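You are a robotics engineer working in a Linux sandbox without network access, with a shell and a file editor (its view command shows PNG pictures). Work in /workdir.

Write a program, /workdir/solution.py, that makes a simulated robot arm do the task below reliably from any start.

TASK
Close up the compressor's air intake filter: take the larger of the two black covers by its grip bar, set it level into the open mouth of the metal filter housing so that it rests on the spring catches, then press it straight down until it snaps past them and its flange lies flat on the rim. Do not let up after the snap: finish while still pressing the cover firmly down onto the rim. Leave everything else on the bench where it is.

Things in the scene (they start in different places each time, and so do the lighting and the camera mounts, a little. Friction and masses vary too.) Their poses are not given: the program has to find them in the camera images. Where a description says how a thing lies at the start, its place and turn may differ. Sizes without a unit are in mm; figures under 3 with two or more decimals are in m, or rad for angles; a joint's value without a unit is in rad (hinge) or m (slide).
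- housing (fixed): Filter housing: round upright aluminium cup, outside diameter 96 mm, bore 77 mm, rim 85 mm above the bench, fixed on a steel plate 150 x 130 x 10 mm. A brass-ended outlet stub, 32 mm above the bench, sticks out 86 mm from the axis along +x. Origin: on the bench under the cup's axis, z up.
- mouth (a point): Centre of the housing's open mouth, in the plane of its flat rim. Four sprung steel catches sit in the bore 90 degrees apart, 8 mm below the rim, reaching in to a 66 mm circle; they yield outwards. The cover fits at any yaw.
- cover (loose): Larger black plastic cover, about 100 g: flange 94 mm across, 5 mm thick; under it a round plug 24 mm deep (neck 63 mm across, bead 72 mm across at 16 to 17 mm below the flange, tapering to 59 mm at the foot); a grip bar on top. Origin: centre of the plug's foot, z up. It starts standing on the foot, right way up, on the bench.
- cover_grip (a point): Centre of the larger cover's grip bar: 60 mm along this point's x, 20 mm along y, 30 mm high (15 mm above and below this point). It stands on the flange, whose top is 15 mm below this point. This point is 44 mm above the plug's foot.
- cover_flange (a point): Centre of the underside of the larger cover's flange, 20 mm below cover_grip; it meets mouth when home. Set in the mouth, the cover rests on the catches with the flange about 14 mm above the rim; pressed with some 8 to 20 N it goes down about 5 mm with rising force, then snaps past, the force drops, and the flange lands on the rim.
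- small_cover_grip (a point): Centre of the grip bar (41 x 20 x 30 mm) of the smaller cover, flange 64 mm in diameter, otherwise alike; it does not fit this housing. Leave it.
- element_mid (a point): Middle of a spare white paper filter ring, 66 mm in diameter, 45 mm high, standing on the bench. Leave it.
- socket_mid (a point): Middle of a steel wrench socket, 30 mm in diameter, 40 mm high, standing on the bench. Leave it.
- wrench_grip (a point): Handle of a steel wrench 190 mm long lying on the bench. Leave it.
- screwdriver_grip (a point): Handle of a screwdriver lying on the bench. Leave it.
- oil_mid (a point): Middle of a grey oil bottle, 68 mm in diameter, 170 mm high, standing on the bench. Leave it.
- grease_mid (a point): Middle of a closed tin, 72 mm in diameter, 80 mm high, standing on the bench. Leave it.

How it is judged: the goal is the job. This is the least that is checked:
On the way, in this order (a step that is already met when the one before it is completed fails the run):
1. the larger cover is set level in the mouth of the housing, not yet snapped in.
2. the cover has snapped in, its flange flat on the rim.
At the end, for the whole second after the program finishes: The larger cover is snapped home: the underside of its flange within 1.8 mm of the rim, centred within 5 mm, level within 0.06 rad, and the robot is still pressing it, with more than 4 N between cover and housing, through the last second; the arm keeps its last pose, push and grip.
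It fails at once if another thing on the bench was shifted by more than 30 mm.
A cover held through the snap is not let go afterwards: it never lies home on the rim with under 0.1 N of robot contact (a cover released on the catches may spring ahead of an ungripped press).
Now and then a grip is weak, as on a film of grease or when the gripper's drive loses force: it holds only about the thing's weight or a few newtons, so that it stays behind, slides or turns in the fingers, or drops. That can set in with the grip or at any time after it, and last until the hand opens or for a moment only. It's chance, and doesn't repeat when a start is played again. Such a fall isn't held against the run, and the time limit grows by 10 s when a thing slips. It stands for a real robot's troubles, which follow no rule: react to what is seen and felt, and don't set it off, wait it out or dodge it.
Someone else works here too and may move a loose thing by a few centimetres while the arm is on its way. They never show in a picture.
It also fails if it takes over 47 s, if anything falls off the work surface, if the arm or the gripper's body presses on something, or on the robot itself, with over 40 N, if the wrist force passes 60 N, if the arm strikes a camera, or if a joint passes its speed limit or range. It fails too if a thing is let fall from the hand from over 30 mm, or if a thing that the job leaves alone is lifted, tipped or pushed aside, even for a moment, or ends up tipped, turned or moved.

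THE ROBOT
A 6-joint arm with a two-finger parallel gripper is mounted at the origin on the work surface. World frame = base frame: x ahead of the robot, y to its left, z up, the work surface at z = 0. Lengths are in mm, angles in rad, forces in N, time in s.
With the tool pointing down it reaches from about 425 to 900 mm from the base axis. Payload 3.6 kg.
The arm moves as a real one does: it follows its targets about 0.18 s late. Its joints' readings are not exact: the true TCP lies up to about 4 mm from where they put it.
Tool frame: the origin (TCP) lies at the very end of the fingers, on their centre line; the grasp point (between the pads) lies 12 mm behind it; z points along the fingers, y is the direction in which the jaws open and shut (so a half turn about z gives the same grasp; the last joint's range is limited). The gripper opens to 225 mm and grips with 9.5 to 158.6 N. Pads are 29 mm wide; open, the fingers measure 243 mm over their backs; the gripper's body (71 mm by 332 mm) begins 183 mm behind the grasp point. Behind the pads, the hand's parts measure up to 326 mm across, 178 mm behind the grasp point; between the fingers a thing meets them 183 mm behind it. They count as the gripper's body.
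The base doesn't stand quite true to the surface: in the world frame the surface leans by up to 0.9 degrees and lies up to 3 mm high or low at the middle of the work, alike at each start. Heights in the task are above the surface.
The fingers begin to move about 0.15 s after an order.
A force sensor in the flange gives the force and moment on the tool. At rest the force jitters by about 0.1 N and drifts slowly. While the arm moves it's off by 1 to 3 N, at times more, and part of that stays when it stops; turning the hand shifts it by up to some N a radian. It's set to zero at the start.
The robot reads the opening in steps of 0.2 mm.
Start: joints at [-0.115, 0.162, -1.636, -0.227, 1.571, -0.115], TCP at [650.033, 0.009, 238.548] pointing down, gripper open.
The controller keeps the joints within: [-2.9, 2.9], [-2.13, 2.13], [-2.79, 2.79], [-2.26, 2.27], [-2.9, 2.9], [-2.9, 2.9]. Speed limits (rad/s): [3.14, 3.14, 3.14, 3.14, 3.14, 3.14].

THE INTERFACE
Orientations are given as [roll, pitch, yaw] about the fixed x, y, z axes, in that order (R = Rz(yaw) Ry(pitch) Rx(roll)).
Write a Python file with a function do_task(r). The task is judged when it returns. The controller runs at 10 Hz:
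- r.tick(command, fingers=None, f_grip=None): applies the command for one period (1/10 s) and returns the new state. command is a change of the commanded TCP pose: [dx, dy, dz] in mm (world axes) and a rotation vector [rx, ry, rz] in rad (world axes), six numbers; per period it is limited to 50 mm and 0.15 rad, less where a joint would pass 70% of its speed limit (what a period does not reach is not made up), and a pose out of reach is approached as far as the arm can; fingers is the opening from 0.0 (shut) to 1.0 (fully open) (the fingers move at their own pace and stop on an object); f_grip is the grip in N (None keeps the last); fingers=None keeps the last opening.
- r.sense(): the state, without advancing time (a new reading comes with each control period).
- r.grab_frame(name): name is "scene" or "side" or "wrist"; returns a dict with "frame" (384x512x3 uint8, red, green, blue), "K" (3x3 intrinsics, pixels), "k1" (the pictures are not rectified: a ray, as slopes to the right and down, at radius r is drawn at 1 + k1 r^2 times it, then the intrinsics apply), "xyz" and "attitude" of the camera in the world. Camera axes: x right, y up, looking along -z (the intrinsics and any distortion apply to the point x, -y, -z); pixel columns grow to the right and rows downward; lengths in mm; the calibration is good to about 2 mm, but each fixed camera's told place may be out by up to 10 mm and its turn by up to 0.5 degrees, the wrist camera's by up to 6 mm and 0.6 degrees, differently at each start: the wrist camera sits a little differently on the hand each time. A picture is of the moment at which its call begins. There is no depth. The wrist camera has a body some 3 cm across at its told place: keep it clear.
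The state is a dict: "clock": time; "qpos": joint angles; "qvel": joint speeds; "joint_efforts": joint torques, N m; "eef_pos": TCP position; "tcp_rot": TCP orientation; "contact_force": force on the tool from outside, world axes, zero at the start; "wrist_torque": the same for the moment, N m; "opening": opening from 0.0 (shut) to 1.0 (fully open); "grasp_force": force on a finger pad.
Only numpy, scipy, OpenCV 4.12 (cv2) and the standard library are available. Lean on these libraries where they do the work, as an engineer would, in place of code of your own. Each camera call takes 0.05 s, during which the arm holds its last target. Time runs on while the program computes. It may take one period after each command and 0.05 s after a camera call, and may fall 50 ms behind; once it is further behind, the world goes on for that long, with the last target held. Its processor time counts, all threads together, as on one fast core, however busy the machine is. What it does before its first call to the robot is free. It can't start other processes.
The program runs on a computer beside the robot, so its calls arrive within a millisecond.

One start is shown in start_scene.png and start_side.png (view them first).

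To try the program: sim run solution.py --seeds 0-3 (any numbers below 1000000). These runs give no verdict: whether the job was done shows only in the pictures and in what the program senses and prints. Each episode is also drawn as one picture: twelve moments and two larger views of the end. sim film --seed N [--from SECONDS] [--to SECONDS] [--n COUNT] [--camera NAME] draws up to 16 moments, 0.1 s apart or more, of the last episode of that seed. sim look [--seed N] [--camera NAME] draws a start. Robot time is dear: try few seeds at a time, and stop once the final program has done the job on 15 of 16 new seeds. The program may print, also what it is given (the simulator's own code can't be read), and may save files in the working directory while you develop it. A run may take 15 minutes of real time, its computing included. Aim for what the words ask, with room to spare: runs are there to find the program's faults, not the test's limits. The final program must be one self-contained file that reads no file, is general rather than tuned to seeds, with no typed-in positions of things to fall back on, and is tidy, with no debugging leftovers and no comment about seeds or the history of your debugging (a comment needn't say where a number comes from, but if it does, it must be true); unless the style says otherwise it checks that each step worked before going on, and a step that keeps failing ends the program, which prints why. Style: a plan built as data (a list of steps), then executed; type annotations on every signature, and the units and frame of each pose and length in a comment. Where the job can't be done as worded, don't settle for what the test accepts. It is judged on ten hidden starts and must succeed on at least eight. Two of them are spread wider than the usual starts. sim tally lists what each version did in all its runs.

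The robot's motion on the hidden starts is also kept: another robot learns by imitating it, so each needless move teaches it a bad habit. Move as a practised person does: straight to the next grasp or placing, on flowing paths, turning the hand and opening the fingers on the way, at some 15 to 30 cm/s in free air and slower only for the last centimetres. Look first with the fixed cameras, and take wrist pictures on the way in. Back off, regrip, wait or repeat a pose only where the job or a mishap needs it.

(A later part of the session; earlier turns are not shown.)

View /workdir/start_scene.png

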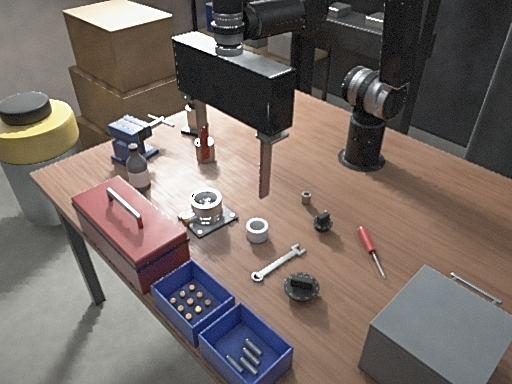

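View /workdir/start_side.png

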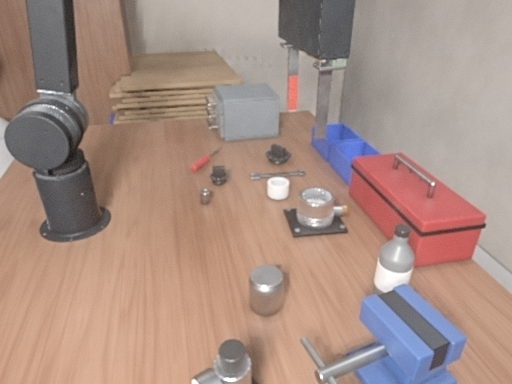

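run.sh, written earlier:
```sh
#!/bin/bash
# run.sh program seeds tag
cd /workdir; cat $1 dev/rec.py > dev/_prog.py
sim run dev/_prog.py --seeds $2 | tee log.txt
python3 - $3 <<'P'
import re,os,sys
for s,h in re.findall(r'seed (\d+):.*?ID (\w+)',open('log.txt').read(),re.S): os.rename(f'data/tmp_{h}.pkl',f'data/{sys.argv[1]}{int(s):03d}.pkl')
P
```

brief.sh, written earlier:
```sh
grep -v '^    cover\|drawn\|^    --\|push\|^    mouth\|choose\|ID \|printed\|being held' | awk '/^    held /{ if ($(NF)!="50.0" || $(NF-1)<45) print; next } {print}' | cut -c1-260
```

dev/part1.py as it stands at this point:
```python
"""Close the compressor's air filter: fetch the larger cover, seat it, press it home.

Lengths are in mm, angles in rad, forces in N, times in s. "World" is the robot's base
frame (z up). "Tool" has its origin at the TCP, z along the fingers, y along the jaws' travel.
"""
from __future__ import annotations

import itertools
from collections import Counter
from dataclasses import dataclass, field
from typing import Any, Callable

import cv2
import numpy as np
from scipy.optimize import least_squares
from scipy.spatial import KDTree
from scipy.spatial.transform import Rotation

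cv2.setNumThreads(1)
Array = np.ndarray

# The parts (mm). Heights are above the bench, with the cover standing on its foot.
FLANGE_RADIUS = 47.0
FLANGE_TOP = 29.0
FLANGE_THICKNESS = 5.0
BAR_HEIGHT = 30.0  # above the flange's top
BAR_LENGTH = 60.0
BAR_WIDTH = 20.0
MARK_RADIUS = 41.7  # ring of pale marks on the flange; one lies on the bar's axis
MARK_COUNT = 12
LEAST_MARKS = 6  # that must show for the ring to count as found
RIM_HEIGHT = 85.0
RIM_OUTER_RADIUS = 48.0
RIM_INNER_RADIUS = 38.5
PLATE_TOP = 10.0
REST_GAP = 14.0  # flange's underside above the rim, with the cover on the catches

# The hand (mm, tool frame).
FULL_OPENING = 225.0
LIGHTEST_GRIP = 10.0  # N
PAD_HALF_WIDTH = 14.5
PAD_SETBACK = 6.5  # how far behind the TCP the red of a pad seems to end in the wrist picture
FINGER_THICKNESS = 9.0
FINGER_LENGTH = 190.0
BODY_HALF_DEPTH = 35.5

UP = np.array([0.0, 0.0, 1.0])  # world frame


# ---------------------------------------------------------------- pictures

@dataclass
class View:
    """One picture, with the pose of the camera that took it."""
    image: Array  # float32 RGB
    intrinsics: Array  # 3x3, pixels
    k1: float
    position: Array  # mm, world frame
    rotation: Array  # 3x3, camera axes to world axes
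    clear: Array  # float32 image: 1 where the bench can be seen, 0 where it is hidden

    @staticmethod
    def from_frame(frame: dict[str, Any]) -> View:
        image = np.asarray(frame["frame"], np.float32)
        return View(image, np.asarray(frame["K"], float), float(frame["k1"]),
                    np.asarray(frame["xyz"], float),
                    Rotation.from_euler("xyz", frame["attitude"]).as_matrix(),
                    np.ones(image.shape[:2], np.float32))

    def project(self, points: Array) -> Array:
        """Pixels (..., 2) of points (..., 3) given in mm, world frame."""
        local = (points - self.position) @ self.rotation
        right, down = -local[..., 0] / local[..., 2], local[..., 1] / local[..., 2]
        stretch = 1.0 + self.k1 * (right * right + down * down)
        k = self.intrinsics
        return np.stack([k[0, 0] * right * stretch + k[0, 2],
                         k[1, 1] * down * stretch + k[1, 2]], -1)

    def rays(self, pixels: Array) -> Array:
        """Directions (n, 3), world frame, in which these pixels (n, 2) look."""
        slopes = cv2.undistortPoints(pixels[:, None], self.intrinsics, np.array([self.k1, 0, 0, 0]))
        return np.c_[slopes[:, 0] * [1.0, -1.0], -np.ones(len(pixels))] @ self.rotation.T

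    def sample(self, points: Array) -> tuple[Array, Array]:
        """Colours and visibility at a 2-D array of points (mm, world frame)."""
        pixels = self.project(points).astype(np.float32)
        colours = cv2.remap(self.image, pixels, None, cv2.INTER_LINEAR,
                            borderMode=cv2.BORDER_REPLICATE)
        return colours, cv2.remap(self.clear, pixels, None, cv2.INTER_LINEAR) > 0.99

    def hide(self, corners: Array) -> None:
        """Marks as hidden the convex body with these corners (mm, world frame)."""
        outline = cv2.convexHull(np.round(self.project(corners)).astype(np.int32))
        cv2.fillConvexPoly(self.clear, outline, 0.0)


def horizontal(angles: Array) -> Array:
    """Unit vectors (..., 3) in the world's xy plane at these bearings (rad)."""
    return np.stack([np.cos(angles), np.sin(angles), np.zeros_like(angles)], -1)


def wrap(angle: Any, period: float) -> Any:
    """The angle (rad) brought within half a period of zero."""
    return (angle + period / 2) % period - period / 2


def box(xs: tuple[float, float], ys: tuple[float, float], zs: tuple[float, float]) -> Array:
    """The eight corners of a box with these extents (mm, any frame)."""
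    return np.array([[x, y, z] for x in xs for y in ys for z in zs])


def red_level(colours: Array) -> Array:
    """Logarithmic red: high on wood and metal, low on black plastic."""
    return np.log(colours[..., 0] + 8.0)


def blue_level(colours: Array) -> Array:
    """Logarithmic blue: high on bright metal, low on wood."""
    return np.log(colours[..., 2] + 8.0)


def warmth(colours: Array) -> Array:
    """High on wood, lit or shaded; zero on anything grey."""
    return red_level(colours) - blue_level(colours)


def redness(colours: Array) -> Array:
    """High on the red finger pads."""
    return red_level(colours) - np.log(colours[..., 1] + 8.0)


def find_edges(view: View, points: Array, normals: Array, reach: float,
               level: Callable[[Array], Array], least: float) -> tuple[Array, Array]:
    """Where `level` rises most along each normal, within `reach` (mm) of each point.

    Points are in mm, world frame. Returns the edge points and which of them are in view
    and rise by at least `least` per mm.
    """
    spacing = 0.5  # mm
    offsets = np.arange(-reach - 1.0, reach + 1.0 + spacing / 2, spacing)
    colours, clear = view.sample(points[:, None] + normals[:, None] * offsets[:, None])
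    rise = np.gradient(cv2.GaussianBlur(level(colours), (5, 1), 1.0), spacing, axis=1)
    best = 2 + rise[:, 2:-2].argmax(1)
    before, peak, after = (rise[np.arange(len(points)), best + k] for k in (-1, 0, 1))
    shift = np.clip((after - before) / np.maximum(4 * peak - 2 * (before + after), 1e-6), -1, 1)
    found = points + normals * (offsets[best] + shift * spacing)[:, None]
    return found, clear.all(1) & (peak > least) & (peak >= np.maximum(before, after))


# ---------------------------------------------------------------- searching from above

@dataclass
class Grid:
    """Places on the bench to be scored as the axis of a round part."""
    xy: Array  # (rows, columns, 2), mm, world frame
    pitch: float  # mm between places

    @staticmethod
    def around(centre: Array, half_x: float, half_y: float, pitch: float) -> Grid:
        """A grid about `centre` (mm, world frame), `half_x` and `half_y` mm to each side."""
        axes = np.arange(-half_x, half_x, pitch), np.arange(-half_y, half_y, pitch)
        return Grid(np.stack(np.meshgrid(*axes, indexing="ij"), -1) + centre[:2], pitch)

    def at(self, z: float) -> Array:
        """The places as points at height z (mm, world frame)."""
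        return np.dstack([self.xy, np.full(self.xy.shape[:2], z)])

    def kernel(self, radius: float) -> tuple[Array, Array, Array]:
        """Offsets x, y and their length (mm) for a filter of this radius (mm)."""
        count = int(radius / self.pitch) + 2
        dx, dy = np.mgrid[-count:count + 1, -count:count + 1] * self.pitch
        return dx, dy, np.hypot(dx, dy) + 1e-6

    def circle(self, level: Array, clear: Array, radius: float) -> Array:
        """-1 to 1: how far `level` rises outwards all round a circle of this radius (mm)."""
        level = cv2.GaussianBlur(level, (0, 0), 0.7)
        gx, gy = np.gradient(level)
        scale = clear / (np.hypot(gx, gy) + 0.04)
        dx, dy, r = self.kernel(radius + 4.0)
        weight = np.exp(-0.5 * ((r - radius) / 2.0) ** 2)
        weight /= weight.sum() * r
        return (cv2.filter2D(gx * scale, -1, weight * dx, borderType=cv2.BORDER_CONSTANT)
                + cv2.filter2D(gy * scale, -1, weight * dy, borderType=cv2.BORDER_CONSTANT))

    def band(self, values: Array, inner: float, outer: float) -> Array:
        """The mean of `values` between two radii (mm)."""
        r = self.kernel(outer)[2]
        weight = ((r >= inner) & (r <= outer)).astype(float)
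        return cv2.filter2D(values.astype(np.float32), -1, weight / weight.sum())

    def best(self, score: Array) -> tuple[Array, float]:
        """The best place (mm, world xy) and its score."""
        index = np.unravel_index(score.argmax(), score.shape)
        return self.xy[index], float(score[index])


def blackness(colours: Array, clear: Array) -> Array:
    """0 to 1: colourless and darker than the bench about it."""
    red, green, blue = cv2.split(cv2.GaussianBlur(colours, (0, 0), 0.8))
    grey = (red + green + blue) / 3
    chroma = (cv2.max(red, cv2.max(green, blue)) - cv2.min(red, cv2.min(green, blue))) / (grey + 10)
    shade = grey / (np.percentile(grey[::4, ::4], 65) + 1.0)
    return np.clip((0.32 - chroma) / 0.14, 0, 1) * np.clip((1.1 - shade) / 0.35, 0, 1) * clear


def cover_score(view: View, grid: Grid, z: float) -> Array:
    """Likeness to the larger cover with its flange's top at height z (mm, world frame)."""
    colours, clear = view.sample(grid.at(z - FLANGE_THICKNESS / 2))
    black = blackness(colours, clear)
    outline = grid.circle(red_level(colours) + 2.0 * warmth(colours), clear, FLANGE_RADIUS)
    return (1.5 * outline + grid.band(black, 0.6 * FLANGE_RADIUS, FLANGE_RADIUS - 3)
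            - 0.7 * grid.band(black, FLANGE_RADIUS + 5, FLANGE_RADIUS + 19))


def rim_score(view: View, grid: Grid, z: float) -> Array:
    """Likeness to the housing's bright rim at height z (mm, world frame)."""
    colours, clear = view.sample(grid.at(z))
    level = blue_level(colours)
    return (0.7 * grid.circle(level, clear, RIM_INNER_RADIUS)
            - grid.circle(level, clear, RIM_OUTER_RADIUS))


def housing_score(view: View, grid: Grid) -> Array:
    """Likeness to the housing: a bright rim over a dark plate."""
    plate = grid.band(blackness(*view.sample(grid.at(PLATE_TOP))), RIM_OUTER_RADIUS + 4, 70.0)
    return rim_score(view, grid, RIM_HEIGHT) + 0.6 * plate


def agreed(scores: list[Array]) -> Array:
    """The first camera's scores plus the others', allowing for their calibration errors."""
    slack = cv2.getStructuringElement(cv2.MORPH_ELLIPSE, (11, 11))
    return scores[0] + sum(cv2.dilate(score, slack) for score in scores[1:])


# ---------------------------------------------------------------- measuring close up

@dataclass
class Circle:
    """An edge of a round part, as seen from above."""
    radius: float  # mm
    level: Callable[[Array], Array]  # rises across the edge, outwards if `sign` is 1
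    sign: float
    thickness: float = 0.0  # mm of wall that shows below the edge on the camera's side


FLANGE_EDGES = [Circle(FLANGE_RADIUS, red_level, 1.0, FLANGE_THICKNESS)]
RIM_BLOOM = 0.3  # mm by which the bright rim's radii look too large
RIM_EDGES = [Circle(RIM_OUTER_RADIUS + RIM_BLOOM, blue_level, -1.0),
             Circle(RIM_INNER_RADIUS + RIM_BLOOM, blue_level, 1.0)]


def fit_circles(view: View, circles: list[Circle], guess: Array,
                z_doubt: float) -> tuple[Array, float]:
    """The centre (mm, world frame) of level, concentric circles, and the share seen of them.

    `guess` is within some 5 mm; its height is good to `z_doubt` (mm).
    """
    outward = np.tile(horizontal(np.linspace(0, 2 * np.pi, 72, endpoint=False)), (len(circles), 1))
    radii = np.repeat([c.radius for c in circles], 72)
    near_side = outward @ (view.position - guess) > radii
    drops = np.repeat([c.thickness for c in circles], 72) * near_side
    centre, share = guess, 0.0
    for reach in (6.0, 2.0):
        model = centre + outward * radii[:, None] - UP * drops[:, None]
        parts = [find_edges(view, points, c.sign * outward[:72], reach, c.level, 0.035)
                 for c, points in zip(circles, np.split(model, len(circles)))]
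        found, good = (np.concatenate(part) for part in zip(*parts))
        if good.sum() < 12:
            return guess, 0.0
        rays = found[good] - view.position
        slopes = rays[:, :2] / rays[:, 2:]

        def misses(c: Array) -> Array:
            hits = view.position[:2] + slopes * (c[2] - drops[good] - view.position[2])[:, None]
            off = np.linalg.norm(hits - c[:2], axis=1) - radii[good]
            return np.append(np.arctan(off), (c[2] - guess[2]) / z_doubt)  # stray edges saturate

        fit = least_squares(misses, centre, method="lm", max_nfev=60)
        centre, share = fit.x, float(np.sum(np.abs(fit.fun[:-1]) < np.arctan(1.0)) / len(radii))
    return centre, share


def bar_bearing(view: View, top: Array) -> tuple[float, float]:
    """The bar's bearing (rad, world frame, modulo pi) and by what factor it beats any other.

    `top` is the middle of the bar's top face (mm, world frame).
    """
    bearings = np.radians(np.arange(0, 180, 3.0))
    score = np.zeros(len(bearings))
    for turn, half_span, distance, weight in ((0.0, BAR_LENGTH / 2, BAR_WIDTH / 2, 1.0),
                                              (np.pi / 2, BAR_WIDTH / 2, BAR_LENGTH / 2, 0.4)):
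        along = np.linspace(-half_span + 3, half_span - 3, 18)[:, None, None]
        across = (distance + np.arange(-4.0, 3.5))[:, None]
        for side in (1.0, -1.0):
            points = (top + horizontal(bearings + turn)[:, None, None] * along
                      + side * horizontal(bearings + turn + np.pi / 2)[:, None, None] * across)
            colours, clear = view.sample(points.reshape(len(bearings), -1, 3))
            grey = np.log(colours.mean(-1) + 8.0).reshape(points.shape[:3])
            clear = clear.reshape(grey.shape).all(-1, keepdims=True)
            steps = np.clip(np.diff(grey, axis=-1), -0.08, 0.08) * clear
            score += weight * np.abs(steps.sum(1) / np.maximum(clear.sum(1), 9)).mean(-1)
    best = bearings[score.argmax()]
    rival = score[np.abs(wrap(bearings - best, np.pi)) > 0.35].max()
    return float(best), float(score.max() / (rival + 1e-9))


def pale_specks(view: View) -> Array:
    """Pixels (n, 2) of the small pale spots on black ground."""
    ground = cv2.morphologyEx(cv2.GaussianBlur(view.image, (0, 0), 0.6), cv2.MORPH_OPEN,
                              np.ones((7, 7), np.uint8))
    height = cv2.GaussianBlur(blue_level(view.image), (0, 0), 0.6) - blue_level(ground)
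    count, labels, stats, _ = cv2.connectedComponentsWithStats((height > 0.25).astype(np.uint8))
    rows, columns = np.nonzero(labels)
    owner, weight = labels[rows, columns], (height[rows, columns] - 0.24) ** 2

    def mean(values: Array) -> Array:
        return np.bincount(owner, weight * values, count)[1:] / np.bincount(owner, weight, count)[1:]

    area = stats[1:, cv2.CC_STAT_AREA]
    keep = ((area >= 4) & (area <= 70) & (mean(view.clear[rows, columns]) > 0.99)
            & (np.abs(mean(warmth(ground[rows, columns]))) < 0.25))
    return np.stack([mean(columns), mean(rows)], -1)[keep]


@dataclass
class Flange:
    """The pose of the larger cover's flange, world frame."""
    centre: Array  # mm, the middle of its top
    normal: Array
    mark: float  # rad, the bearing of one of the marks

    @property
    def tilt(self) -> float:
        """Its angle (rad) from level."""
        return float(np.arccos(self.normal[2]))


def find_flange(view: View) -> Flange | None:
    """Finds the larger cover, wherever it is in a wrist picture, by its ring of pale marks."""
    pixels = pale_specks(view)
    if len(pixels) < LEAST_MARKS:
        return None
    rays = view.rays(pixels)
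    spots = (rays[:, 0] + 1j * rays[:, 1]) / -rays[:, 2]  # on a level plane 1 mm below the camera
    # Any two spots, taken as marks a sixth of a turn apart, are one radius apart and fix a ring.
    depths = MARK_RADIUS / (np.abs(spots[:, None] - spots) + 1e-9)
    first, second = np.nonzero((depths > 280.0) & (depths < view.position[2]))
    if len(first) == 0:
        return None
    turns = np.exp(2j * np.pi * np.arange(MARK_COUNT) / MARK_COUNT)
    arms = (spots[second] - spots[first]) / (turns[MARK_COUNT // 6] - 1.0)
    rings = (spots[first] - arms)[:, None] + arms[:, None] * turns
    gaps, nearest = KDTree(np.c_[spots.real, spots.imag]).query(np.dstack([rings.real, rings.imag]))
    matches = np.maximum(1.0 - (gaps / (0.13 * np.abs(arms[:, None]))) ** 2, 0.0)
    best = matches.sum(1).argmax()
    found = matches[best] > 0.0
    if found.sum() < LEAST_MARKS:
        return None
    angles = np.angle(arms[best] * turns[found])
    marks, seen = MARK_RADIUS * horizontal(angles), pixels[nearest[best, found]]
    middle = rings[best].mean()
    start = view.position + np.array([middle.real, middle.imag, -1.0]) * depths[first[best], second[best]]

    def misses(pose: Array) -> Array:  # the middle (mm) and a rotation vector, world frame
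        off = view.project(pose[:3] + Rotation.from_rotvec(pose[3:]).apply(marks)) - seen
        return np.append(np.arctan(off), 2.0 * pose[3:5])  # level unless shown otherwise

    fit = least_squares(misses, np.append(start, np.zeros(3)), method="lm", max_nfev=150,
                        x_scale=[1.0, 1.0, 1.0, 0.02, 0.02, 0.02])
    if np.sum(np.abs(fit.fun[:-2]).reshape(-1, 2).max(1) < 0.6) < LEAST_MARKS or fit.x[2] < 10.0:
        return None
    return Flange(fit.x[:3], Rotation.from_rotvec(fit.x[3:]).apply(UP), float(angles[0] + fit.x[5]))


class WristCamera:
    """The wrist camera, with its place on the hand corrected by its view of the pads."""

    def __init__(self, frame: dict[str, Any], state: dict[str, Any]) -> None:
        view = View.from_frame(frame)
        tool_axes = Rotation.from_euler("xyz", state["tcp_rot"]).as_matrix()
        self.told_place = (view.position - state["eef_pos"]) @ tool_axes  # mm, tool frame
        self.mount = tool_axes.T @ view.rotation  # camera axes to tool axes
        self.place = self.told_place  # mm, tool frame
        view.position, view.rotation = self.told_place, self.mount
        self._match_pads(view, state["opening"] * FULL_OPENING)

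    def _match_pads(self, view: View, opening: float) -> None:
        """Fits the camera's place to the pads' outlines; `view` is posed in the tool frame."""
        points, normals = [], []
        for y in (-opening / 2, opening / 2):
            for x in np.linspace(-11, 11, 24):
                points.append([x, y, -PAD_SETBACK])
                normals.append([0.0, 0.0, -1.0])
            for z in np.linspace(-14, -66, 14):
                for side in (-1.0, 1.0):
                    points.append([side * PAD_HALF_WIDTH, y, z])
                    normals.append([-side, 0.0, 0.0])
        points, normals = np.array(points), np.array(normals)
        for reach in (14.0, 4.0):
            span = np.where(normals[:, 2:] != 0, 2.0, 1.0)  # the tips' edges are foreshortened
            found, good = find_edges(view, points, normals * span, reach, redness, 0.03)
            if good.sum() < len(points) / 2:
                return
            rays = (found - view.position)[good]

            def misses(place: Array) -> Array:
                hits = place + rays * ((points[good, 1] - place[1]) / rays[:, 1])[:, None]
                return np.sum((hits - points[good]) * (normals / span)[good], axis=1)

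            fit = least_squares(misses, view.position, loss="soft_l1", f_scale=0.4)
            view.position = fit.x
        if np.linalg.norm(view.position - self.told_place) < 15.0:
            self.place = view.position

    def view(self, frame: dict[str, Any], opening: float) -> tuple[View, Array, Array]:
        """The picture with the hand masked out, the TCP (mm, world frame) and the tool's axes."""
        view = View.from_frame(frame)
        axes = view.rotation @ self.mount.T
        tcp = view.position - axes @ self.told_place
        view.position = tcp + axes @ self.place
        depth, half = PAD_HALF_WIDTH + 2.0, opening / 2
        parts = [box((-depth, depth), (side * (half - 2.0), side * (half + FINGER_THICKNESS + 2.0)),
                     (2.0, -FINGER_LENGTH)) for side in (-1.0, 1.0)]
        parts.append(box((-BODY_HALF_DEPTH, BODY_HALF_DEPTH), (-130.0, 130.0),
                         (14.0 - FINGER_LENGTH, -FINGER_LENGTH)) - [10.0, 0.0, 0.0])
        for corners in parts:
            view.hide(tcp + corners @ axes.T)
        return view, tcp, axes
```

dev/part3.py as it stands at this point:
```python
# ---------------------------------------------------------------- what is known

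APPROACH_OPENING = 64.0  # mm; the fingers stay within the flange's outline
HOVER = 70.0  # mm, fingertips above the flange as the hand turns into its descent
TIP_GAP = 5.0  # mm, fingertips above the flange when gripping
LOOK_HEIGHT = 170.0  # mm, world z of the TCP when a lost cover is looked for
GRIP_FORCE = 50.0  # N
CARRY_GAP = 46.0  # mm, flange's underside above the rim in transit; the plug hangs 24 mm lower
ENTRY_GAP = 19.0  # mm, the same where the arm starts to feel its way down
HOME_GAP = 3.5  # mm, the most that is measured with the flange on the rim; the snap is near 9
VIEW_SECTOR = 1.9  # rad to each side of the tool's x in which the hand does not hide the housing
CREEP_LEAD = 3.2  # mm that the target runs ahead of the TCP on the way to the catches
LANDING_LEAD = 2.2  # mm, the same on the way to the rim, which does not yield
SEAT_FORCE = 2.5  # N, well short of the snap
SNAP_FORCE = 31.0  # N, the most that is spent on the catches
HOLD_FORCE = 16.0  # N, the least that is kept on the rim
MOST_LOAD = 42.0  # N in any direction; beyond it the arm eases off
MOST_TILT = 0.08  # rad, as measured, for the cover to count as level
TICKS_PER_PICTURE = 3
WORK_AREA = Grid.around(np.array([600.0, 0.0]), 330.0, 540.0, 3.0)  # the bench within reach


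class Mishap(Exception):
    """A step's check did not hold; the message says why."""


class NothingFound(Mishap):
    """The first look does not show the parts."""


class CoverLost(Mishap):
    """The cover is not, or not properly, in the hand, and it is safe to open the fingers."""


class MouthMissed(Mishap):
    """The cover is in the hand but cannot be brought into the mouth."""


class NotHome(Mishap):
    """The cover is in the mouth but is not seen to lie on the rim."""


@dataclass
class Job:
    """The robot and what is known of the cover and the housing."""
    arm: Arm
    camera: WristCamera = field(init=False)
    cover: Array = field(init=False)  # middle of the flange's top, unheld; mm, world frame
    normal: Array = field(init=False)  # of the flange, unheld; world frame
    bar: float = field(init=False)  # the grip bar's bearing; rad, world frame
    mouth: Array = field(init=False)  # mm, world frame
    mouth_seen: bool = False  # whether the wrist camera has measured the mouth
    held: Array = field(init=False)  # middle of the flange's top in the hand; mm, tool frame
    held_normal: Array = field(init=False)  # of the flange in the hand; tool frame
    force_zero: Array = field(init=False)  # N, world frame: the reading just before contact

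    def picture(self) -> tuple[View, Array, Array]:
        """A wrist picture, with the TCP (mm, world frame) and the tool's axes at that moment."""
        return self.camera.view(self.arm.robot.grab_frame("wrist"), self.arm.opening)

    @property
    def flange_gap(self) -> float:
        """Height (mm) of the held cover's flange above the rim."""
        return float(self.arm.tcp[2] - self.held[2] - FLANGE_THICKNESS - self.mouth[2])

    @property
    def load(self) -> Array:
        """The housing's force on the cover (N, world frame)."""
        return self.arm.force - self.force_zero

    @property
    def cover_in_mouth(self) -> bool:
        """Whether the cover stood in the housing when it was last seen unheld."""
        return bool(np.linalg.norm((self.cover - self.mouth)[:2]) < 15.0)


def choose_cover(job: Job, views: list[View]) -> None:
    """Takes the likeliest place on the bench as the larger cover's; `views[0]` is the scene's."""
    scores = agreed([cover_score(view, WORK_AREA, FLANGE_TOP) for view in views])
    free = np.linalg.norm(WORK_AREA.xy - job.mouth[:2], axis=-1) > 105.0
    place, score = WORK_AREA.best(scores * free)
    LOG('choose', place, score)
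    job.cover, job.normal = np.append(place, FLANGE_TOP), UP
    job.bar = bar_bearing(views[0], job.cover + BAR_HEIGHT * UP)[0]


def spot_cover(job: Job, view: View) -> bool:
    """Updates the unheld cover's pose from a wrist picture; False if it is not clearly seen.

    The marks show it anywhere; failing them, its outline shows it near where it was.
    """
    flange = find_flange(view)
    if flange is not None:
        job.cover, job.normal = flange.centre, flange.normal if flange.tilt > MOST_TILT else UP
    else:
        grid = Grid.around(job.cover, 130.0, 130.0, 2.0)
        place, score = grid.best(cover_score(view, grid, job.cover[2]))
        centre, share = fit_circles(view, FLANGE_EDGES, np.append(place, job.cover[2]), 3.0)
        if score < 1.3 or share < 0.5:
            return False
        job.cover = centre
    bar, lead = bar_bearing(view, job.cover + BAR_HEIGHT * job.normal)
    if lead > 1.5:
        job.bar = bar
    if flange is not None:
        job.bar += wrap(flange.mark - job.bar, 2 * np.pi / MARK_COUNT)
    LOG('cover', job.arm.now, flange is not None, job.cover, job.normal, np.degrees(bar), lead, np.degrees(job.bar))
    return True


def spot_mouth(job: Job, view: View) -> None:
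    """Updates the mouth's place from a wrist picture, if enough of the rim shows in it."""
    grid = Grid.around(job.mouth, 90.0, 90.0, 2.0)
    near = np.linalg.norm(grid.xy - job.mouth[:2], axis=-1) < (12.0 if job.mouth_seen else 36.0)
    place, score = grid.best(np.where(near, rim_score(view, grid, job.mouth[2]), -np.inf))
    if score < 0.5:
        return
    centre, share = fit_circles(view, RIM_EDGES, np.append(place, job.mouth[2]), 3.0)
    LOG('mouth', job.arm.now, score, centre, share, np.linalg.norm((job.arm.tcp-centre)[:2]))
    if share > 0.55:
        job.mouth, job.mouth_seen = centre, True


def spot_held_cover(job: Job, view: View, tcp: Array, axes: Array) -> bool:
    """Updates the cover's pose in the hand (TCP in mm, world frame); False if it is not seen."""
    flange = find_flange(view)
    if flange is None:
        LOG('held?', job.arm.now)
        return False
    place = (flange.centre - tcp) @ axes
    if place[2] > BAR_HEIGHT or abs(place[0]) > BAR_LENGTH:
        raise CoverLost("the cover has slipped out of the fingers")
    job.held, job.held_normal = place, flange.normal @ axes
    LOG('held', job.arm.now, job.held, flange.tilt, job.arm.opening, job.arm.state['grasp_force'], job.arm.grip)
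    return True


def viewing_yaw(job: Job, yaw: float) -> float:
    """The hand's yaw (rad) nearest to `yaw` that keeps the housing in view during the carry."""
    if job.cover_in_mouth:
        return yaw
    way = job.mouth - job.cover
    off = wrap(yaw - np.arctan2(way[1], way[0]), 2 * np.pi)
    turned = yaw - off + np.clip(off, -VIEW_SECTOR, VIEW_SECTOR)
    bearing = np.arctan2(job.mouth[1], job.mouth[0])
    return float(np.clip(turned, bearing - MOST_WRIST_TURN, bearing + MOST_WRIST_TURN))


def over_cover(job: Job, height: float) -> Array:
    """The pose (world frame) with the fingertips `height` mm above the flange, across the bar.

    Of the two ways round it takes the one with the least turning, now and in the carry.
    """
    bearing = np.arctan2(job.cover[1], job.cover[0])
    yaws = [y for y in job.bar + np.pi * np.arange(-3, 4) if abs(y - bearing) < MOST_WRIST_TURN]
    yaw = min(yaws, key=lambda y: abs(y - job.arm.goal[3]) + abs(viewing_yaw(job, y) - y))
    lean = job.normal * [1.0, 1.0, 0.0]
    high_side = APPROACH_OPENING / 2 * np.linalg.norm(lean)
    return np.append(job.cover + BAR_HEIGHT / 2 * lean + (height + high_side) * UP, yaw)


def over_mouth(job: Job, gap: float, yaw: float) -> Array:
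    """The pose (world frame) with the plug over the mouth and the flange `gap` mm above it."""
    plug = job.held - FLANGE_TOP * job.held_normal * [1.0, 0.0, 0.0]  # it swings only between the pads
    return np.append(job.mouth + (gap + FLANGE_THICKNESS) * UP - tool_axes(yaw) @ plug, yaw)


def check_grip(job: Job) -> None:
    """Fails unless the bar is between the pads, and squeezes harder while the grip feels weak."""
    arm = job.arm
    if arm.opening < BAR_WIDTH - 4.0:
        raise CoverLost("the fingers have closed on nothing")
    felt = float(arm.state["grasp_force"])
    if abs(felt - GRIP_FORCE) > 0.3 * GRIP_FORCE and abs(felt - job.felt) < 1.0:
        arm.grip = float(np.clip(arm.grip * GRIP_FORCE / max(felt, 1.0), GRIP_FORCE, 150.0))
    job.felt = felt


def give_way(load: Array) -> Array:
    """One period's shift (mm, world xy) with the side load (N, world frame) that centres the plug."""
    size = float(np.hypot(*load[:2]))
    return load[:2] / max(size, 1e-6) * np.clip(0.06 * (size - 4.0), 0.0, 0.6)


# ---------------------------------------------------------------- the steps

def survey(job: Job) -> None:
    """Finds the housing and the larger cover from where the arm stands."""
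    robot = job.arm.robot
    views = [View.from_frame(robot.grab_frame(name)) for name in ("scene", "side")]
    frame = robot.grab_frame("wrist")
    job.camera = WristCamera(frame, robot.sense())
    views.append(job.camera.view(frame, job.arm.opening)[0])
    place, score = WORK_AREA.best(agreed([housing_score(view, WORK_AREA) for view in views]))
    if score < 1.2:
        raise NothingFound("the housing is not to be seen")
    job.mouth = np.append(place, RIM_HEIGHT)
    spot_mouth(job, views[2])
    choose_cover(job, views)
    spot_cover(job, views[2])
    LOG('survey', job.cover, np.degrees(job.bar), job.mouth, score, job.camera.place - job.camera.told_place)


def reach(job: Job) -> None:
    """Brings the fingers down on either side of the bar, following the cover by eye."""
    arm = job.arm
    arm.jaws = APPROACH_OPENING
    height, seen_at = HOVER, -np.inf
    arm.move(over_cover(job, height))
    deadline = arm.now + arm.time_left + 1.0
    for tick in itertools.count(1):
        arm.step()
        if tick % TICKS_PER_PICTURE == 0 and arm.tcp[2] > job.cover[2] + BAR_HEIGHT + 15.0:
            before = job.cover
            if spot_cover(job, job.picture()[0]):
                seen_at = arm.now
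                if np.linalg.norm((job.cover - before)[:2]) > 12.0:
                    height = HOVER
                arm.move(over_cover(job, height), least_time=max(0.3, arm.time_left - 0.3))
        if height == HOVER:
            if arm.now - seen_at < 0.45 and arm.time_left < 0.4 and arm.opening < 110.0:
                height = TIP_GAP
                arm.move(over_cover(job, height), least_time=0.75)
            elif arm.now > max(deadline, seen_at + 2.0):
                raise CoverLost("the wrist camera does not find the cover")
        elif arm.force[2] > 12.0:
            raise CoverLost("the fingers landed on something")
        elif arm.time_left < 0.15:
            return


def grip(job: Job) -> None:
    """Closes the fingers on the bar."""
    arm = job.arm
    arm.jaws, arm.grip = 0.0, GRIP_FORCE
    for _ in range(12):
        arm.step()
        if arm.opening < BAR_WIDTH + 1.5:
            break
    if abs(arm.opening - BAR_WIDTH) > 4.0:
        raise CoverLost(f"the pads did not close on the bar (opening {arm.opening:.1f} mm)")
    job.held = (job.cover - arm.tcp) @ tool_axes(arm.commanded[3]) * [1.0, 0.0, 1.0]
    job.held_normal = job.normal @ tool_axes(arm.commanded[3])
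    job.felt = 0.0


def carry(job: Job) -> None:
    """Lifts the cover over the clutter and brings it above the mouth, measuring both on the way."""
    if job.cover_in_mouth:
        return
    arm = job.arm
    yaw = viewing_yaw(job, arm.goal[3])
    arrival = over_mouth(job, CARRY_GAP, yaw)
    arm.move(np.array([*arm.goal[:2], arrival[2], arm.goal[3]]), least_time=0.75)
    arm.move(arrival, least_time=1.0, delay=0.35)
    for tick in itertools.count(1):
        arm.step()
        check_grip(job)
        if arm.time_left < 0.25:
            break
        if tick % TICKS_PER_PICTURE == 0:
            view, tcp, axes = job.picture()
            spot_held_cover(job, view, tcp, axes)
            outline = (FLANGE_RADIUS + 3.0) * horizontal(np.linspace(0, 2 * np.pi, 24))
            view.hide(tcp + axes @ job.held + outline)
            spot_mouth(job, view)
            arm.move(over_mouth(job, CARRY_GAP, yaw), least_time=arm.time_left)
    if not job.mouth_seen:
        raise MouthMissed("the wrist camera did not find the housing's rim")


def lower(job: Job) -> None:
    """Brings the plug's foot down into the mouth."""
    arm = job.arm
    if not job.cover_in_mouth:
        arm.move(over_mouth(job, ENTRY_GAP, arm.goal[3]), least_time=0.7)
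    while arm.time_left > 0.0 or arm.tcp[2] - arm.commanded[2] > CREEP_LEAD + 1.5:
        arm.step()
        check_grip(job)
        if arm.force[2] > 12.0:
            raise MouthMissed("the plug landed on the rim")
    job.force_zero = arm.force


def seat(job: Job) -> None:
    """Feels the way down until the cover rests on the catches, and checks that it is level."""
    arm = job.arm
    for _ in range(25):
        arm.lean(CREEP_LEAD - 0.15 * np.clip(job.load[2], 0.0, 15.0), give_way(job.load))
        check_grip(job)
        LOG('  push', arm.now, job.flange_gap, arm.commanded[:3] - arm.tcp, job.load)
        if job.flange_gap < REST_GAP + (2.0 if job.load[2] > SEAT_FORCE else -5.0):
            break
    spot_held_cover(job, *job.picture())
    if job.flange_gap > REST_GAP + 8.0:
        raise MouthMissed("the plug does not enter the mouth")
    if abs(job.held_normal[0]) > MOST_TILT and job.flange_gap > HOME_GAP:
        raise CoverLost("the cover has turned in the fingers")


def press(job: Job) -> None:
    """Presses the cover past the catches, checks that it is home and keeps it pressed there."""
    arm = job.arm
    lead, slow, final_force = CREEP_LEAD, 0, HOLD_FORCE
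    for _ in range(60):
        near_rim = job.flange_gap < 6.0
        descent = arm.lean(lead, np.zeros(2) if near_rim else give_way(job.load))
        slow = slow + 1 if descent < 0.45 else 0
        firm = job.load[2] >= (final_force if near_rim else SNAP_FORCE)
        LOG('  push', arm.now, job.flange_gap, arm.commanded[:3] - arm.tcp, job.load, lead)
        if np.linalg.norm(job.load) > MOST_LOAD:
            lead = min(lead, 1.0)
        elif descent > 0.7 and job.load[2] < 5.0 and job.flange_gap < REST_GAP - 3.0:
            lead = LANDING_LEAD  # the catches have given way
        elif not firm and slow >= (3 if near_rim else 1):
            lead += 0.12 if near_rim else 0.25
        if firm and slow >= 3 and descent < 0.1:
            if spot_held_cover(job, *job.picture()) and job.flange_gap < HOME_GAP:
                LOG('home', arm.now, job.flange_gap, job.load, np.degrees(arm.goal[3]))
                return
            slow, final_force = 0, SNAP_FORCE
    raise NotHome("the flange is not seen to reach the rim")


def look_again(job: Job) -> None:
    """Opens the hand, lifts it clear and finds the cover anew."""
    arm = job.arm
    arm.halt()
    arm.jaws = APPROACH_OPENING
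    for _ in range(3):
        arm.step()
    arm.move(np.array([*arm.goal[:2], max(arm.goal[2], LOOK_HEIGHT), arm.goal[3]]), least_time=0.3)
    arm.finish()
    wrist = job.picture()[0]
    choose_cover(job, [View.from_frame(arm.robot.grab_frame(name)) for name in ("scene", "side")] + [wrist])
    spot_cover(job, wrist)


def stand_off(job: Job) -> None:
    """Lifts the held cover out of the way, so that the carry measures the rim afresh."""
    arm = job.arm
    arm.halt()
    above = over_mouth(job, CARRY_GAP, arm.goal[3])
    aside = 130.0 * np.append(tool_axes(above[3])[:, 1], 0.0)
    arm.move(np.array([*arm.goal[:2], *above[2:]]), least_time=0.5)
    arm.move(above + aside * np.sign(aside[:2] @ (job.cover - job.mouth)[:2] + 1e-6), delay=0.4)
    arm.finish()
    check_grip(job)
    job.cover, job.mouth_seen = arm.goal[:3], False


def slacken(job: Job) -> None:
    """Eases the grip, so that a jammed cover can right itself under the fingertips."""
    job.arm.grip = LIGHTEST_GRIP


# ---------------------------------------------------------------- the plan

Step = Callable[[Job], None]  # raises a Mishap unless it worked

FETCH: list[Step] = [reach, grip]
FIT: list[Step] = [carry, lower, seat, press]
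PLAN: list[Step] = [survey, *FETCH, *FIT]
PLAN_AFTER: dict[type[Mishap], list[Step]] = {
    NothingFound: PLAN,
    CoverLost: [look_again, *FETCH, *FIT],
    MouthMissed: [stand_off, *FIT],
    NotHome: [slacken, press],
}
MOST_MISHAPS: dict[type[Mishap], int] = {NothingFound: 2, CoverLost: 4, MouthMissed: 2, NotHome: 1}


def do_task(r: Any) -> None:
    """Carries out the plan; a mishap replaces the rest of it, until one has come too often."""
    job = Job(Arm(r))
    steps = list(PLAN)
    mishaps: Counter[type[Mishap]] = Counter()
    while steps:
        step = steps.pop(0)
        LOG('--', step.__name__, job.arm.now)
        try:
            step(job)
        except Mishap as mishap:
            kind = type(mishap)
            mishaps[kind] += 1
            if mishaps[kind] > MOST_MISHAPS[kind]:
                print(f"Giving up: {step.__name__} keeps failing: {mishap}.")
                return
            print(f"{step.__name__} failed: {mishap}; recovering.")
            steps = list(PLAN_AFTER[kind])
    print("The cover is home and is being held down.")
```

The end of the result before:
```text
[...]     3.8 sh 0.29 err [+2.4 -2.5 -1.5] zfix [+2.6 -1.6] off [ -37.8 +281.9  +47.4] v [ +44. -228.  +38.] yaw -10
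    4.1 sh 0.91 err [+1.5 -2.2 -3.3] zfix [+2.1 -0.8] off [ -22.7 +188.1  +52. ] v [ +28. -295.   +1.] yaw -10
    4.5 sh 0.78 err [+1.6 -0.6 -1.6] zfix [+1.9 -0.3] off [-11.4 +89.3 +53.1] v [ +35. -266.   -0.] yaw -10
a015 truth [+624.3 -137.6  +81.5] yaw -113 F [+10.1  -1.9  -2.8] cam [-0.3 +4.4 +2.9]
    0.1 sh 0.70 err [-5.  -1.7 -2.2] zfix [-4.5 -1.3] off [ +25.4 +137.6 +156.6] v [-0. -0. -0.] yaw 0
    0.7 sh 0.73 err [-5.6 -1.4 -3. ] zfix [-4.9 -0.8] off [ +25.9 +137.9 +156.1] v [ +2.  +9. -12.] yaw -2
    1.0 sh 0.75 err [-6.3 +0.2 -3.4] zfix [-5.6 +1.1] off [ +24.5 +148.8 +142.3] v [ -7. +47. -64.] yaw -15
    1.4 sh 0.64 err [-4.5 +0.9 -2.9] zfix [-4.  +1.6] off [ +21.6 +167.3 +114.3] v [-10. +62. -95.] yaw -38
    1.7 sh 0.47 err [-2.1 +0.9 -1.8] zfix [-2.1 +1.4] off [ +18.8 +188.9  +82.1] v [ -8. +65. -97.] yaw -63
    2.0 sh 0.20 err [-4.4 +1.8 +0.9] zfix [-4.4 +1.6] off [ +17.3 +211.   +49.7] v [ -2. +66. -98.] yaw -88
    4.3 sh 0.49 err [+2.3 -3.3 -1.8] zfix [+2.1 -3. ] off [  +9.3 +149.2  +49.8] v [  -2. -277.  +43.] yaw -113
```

```bash
cd /workdir/dev; python3 - <<'E'
s=open('part1.py').read()
s=s.replace("RIM_BLOOM = 0.3","RIM_BLOOM = 0.15")
open('part1.py','w').write(s)
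s=open('part3.py').read()
def cut(s,a,b,new=''):
    i=s.index(a); j=s.index(b,i); return s[:i]+new+s[j:]
def rep(a,b):
    global s
    assert s.count(a)==1,a
    s=s.replace(a,b)
rep("TIP_GAP = 5.0","TIP_GAP = 5.5")
rep("ENTRY_GAP = 19.0","ENTRY_GAP = 20.5")
rep("HOME_GAP = 3.5","HOME_GAP = 5.0")
rep("VIEW_SECTOR = 1.9","VIEW_SECTOR = 1.7")
rep("GRIP_FORCE = 50.0  # N\n","GRIP_FORCE = 50.0  # N\nCARRYING_GRIP = 10.0  # N, the least felt on a pad with which the cover is lifted\n")
rep("CREEP_LEAD = 3.2","OUTWARD_SWING = 1.3  # mm that the arm strays away from its base as it comes down and presses\nCREEP_LEAD = 3.4")
rep('''class MouthMissed''','''class WeakGrip(Mishap):
    """The bar is between the pads, still standing, but they squeeze too weakly to lift it."""


class MouthMissed''')
rep('''    held_normal: Array = field(init=False)  # of the flange in the hand; tool frame
''','''    held_lean: float = 0.0  # rad that the cover has turned between the pads, top towards tool x
''')
rep('''    job.held, job.held_normal = place, flange.normal @ axes
''','''    lean = float(flange.normal @ axes[:, 0])
    job.held, job.held_lean = place, lean if abs(lean) > MOST_TILT else 0.0
''')
rep('''    plug = job.held - FLANGE_TOP * job.held_normal * [1.0, 0.0, 0.0]  # it swings only between the pads
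    return np.append(job.mouth + (gap + FLANGE_THICKNESS) * UP - tool_axes(yaw) @ plug, yaw)''',
'''    plug = job.held - [FLANGE_TOP * job.held_lean, 0.0, 0.0]  # mm, tool frame
    aim = job.mouth - OUTWARD_SWING * horizontal(np.arctan2(job.mouth[1], job.mouth[0]))
    return np.append(aim + (gap + FLANGE_THICKNESS) * UP - tool_axes(yaw) @ plug, yaw)''')
s=cut(s,'def check_grip','def give_way','''def check_grip(job: Job) -> None:
    """Fails if the bar is no longer between the pads."""
    if job.arm.opening < BAR_WIDTH - 4.0:
        raise CoverLost("the cover has left the fingers")


''')
rep('''    if score < 0.5:
        return
    centre, share = fit_circles(view, RIM_EDGES, np.append(place, job.mouth[2]), 3.0)''','''    if score < 0.45:
        return
    z_doubt = 1.5 if job.mouth_seen else 3.0  # mm
    centre, share = fit_circles(view, RIM_EDGES, np.append(place, job.mouth[2]), z_doubt)''')
rep("if share > 0.55:\n        job.mouth,","if share > 0.42:\n        job.mouth,")
s=cut(s,'def grip(','def press(','''def grip(job: Job) -> None:
    """Closes the fingers on the bar and checks that they hold it."""
    arm = job.arm
    arm.jaws, arm.grip = 0.0, GRIP_FORCE
    for _ in range(8):
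        arm.step()
        if arm.opening < BAR_WIDTH + 1.5 and arm.state["grasp_force"] > CARRYING_GRIP:
            break
    if abs(arm.opening - BAR_WIDTH) > 4.0:
        raise CoverLost(f"the pads did not close on the bar (opening {arm.opening:.1f} mm)")
    if arm.state["grasp_force"] < CARRYING_GRIP:
        raise WeakGrip(f"the pads squeeze with only {arm.state['grasp_force']:.1f} N")
    job.held = (job.cover - arm.tcp) @ tool_axes(arm.commanded[3]) * [1.0, 0.0, 1.0]
    job.held_lean = 0.0


def carry(job: Job) -> None:
    """Lifts the cover over the clutter and brings it above the mouth, measuring both on the way."""
    if job.cover_in_mouth:
        return
    arm = job.arm
    yaw = viewing_yaw(job, arm.goal[3])
    arrival = over_mouth(job, CARRY_GAP, yaw)
    arm.move(np.array([*arm.goal[:2], arrival[2], arm.goal[3]]), least_time=0.75)
    arm.move(np.append(arm.goal[:3], yaw), least_time=1.0, delay=0.25)
    arm.move(arrival, least_time=1.0, delay=0.35)
    ticks = 0
    while arm.time_left > 0.1:
        arm.step()
        check_grip(job)
        ticks += 1
        distance = np.linalg.norm((arm.tcp - job.mouth)[:2])
        if distance > 50.0 and ticks >= (TICKS_PER_PICTURE if distance > 150.0 else 2):
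            ticks = 0
            view, tcp, axes = job.picture()
            spot_held_cover(job, view, tcp, axes)
            outline = (FLANGE_RADIUS + 3.0) * horizontal(np.linspace(0, 2 * np.pi, 24))
            view.hide(tcp + axes @ job.held + outline)
            spot_mouth(job, view)
            arm.move(over_mouth(job, CARRY_GAP, yaw), least_time=arm.time_left)
    if not job.mouth_seen:
        raise MouthMissed("the wrist camera did not find the housing's rim")


def lower(job: Job) -> None:
    """Brings the plug's foot down into the mouth."""
    arm = job.arm
    if not job.cover_in_mouth:
        arm.move(over_mouth(job, ENTRY_GAP, arm.goal[3]), least_time=0.6)
    while arm.time_left > 0.0 or arm.tcp[2] - arm.commanded[2] > CREEP_LEAD + 2.0:
        arm.step()
        check_grip(job)
        if arm.force[2] > 10.0:
            raise MouthMissed("the plug landed on the rim")
    job.force_zero = arm.force


def seat(job: Job) -> None:
    """Feels the way down until the cover rests on the catches, and checks that it is level."""
    arm = job.arm
    for _ in range(30):
        arm.lean(CREEP_LEAD - 0.1 * np.clip(job.load[2], 0.0, 20.0), give_way(job.load))
        check_grip(job)
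        LOG('  push', arm.now, job.flange_gap, arm.commanded[:3] - arm.tcp, job.load)
        if job.flange_gap < REST_GAP + (3.5 if job.load[2] > SEAT_FORCE else -4.0):
            break
    spot_held_cover(job, *job.picture())
    LOG('seated', arm.now, job.flange_gap, job.load)
    if job.flange_gap > REST_GAP + 8.0:
        raise MouthMissed("the plug does not enter the mouth")
    if job.held_lean and job.flange_gap > HOME_GAP:
        raise CoverLost("the cover has turned in the fingers")


''')
rep("near_rim = job.flange_gap < 6.0","near_rim = job.flange_gap < HOME_GAP + 1.5")
rep('''        firm = job.load[2] >= (final_force if near_rim else SNAP_FORCE)
''','''        total = np.linalg.norm(job.load)
        firm = job.load[2] >= (final_force if near_rim else SNAP_FORCE) or total > SNAP_FORCE + 4.0
''')
rep("if np.linalg.norm(job.load) > MOST_LOAD:","if total > MOST_LOAD:")
rep("job.flange_gap < REST_GAP - 3.0:","job.flange_gap < REST_GAP - 1.5:")
s=cut(s,'def look_again','def stand_off','''def release(job: Job) -> None:
    """Opens the fingers a little, for a fresh grip on the standing cover."""
    job.arm.jaws = BAR_WIDTH + 14.0
    for _ in range(3):
        job.arm.step()


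def look_again(job: Job) -> None:
    """Opens the hand clear of the cover and finds it anew, from higher up if need be."""
    arm = job.arm
    arm.halt()
    arm.jaws = APPROACH_OPENING
    for _ in range(3):
        arm.step()
    for height in (job.cover[2] + HOVER, LOOK_HEIGHT):
        arm.move(arm.goal + [0.0, 0.0, max(height - arm.goal[2], 0.0), 0.0])
        arm.finish()
        wrist = job.picture()[0]
        if spot_cover(job, wrist):
            return
    fixed = [View.from_frame(arm.robot.grab_frame(name)) for name in ("scene", "side")]
    choose_cover(job, [*fixed, wrist])


''')
rep("    MouthMissed: [stand_off","    WeakGrip: [release, grip, *FIT],\n    MouthMissed: [stand_off")
rep("= {NothingFound: 2, CoverLost: 4, MouthMissed: 2, NotHome: 1}","= {\n    NothingFound: 2, CoverLost: 4, WeakGrip: 3, MouthMissed: 2, NotHome: 1}")
open('part3.py','w').write(s)
E
cat part1.py part2.py part3.py log.py > v.py; ./run.sh dev/v.py 8-15 a | bash brief.sh
```

```text
seed 8: ran (11.71 s, 0.21 s of it while the program computed)
  peaks (forces smoothed over 0.04 s; joint_speed as a share of its limit): {'wrist_N': 18.71, 'joint_speed': 0.54}; upsets: ['cover was moved 16 mm at 1.8 s']
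    survey [456.0, 171.0, 29.0] 66.0 [504.0, -111.0, 85.0] 2.14 [0.86, -0.45, 0.1]
    seated 6.76 16.03 [4.67, 4.46, 3.39]
    home 9.41 0.12 [-3.38, 1.2, 17.43] -111.91
    after 10.41 [-4.41, 11.71, 17.56]
seed 9: ran (11.76 s, 0.21 s of it while the program computed)
  peaks (forces smoothed over 0.04 s; joint_speed as a share of its limit): {'wrist_N': 23.51, 'joint_speed': 0.28}; upsets: ['cover was moved 22 mm at 1.4 s']
    survey [477.0, 201.0, 29.0] 24.0 [519.69, -125.42, 84.03] 2.74 [-1.57, -4.76, -0.61]
    held 6.81 [0.18, -0.88, 4.61] 0.04 19.89 22.23 50.0
    seated 6.81 15.55 [-1.37, 3.66, 3.64]
    home 9.46 3.72 [-7.6, 1.06, 18.06] 20.2
    after 10.46 [-7.22, 2.11, 17.81]
seed 10: ran (12.22 s, 0.22 s of it while the program computed)
  peaks (forces smoothed over 0.04 s; joint_speed as a share of its limit): {'wrist_N': 17.08, 'joint_speed': 0.22}
    survey [531.04, 223.52, 28.51] 39.0 [622.72, -238.98, 78.4] 3.69 [3.51, 2.79, -3.76]
    seated 6.97 15.39 [0.89, 0.91, 3.52]
    home 9.92 1.36 [-2.27, 1.76, 16.45] 18.61
    after 10.92 [-3.56, 1.15, 16.84]
seed 11: ran (12.51 s, 0.21 s of it while the program computed)
  peaks (forces smoothed over 0.04 s; joint_speed as a share of its limit): {'wrist_N': 21.33, 'joint_speed': 0.36}
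    survey [531.0, 255.0, 29.0] 57.0 [399.0, -261.0, 85.0] 2.35 [4.18, -5.07, -3.13]
    seated 7.36 16.65 [0.01, 6.68, 10.59]
    home 10.21 -1.1 [-1.6, 2.11, 16.62] -6.72
    after 11.21 [-2.13, 2.91, 17.39]
seed 12: ran (12.84 s, 0.19 s of it while the program computed)
  peaks (forces smoothed over 0.04 s; joint_speed as a share of its limit): {'wrist_N': 18.5, 'joint_speed': 0.33}
    survey [369.0, 303.0, 29.0] 69.0 [630.33, -152.12, 79.78] 3.61 [-2.32, -0.41, 3.58]
    seated 7.99 15.11 [0.02, -1.62, 3.53]
    home 10.54 1.43 [-3.81, 0.77, 16.45] 37.83
    after 11.54 [-3.91, 0.24, 15.72]
seed 13: ran (12.61 s, 0.21 s of it while the program computed)
  peaks (forces smoothed over 0.04 s; joint_speed as a share of its limit): {'wrist_N': 17.64, 'joint_speed': 0.28}; upsets: ['cover was moved 32 mm at 1.4 s']
    survey [429.0, 270.0, 29.0] 168.0 [604.78, -144.28, 80.89] 3.19 [-1.44, -5.69, 1.44]
    seated 7.66 13.64 [0.21, 0.79, 2.54]
    home 10.31 -0.14 [-2.94, 0.99, 16.35] -12.36
    after 11.31 [-4.03, 2.2, 17.26]
seed 14: ran (11.55 s, 0.2 s of it while the program computed)
  peaks (forces smoothed over 0.04 s; joint_speed as a share of its limit): {'wrist_N': 16.64, 'joint_speed': 0.2}
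    survey [583.14, 213.84, 26.82] 169.85 [631.12, -136.63, 82.14] 3.04 [1.58, -3.13, -2.82]
    seated 6.4 14.87 [0.52, 2.54, 5.25]
    home 9.25 1.69 [-1.97, 1.71, 16.04] -10.2
    after 10.25 [-3.27, 1.58, 16.18]
seed 15: ran (13.34 s, 0.19 s of it while the program computed)
  peaks (forces smoothed over 0.04 s; joint_speed as a share of its limit): {'wrist_N': 17.26, 'joint_speed': 0.49}
    survey [632.33, 93.86, 23.55] 67.64 [619.83, -138.82, 81.35] 3.3 [-0.29, 4.37, 2.94]
    seated 8.59 15.88 [0.8, 0.66, 3.11]
    home 11.04 2.16 [-3.84, 1.26, 16.68] -112.87
    after 12.04 [-3.83, -3.16, 17.18]
8 run
```

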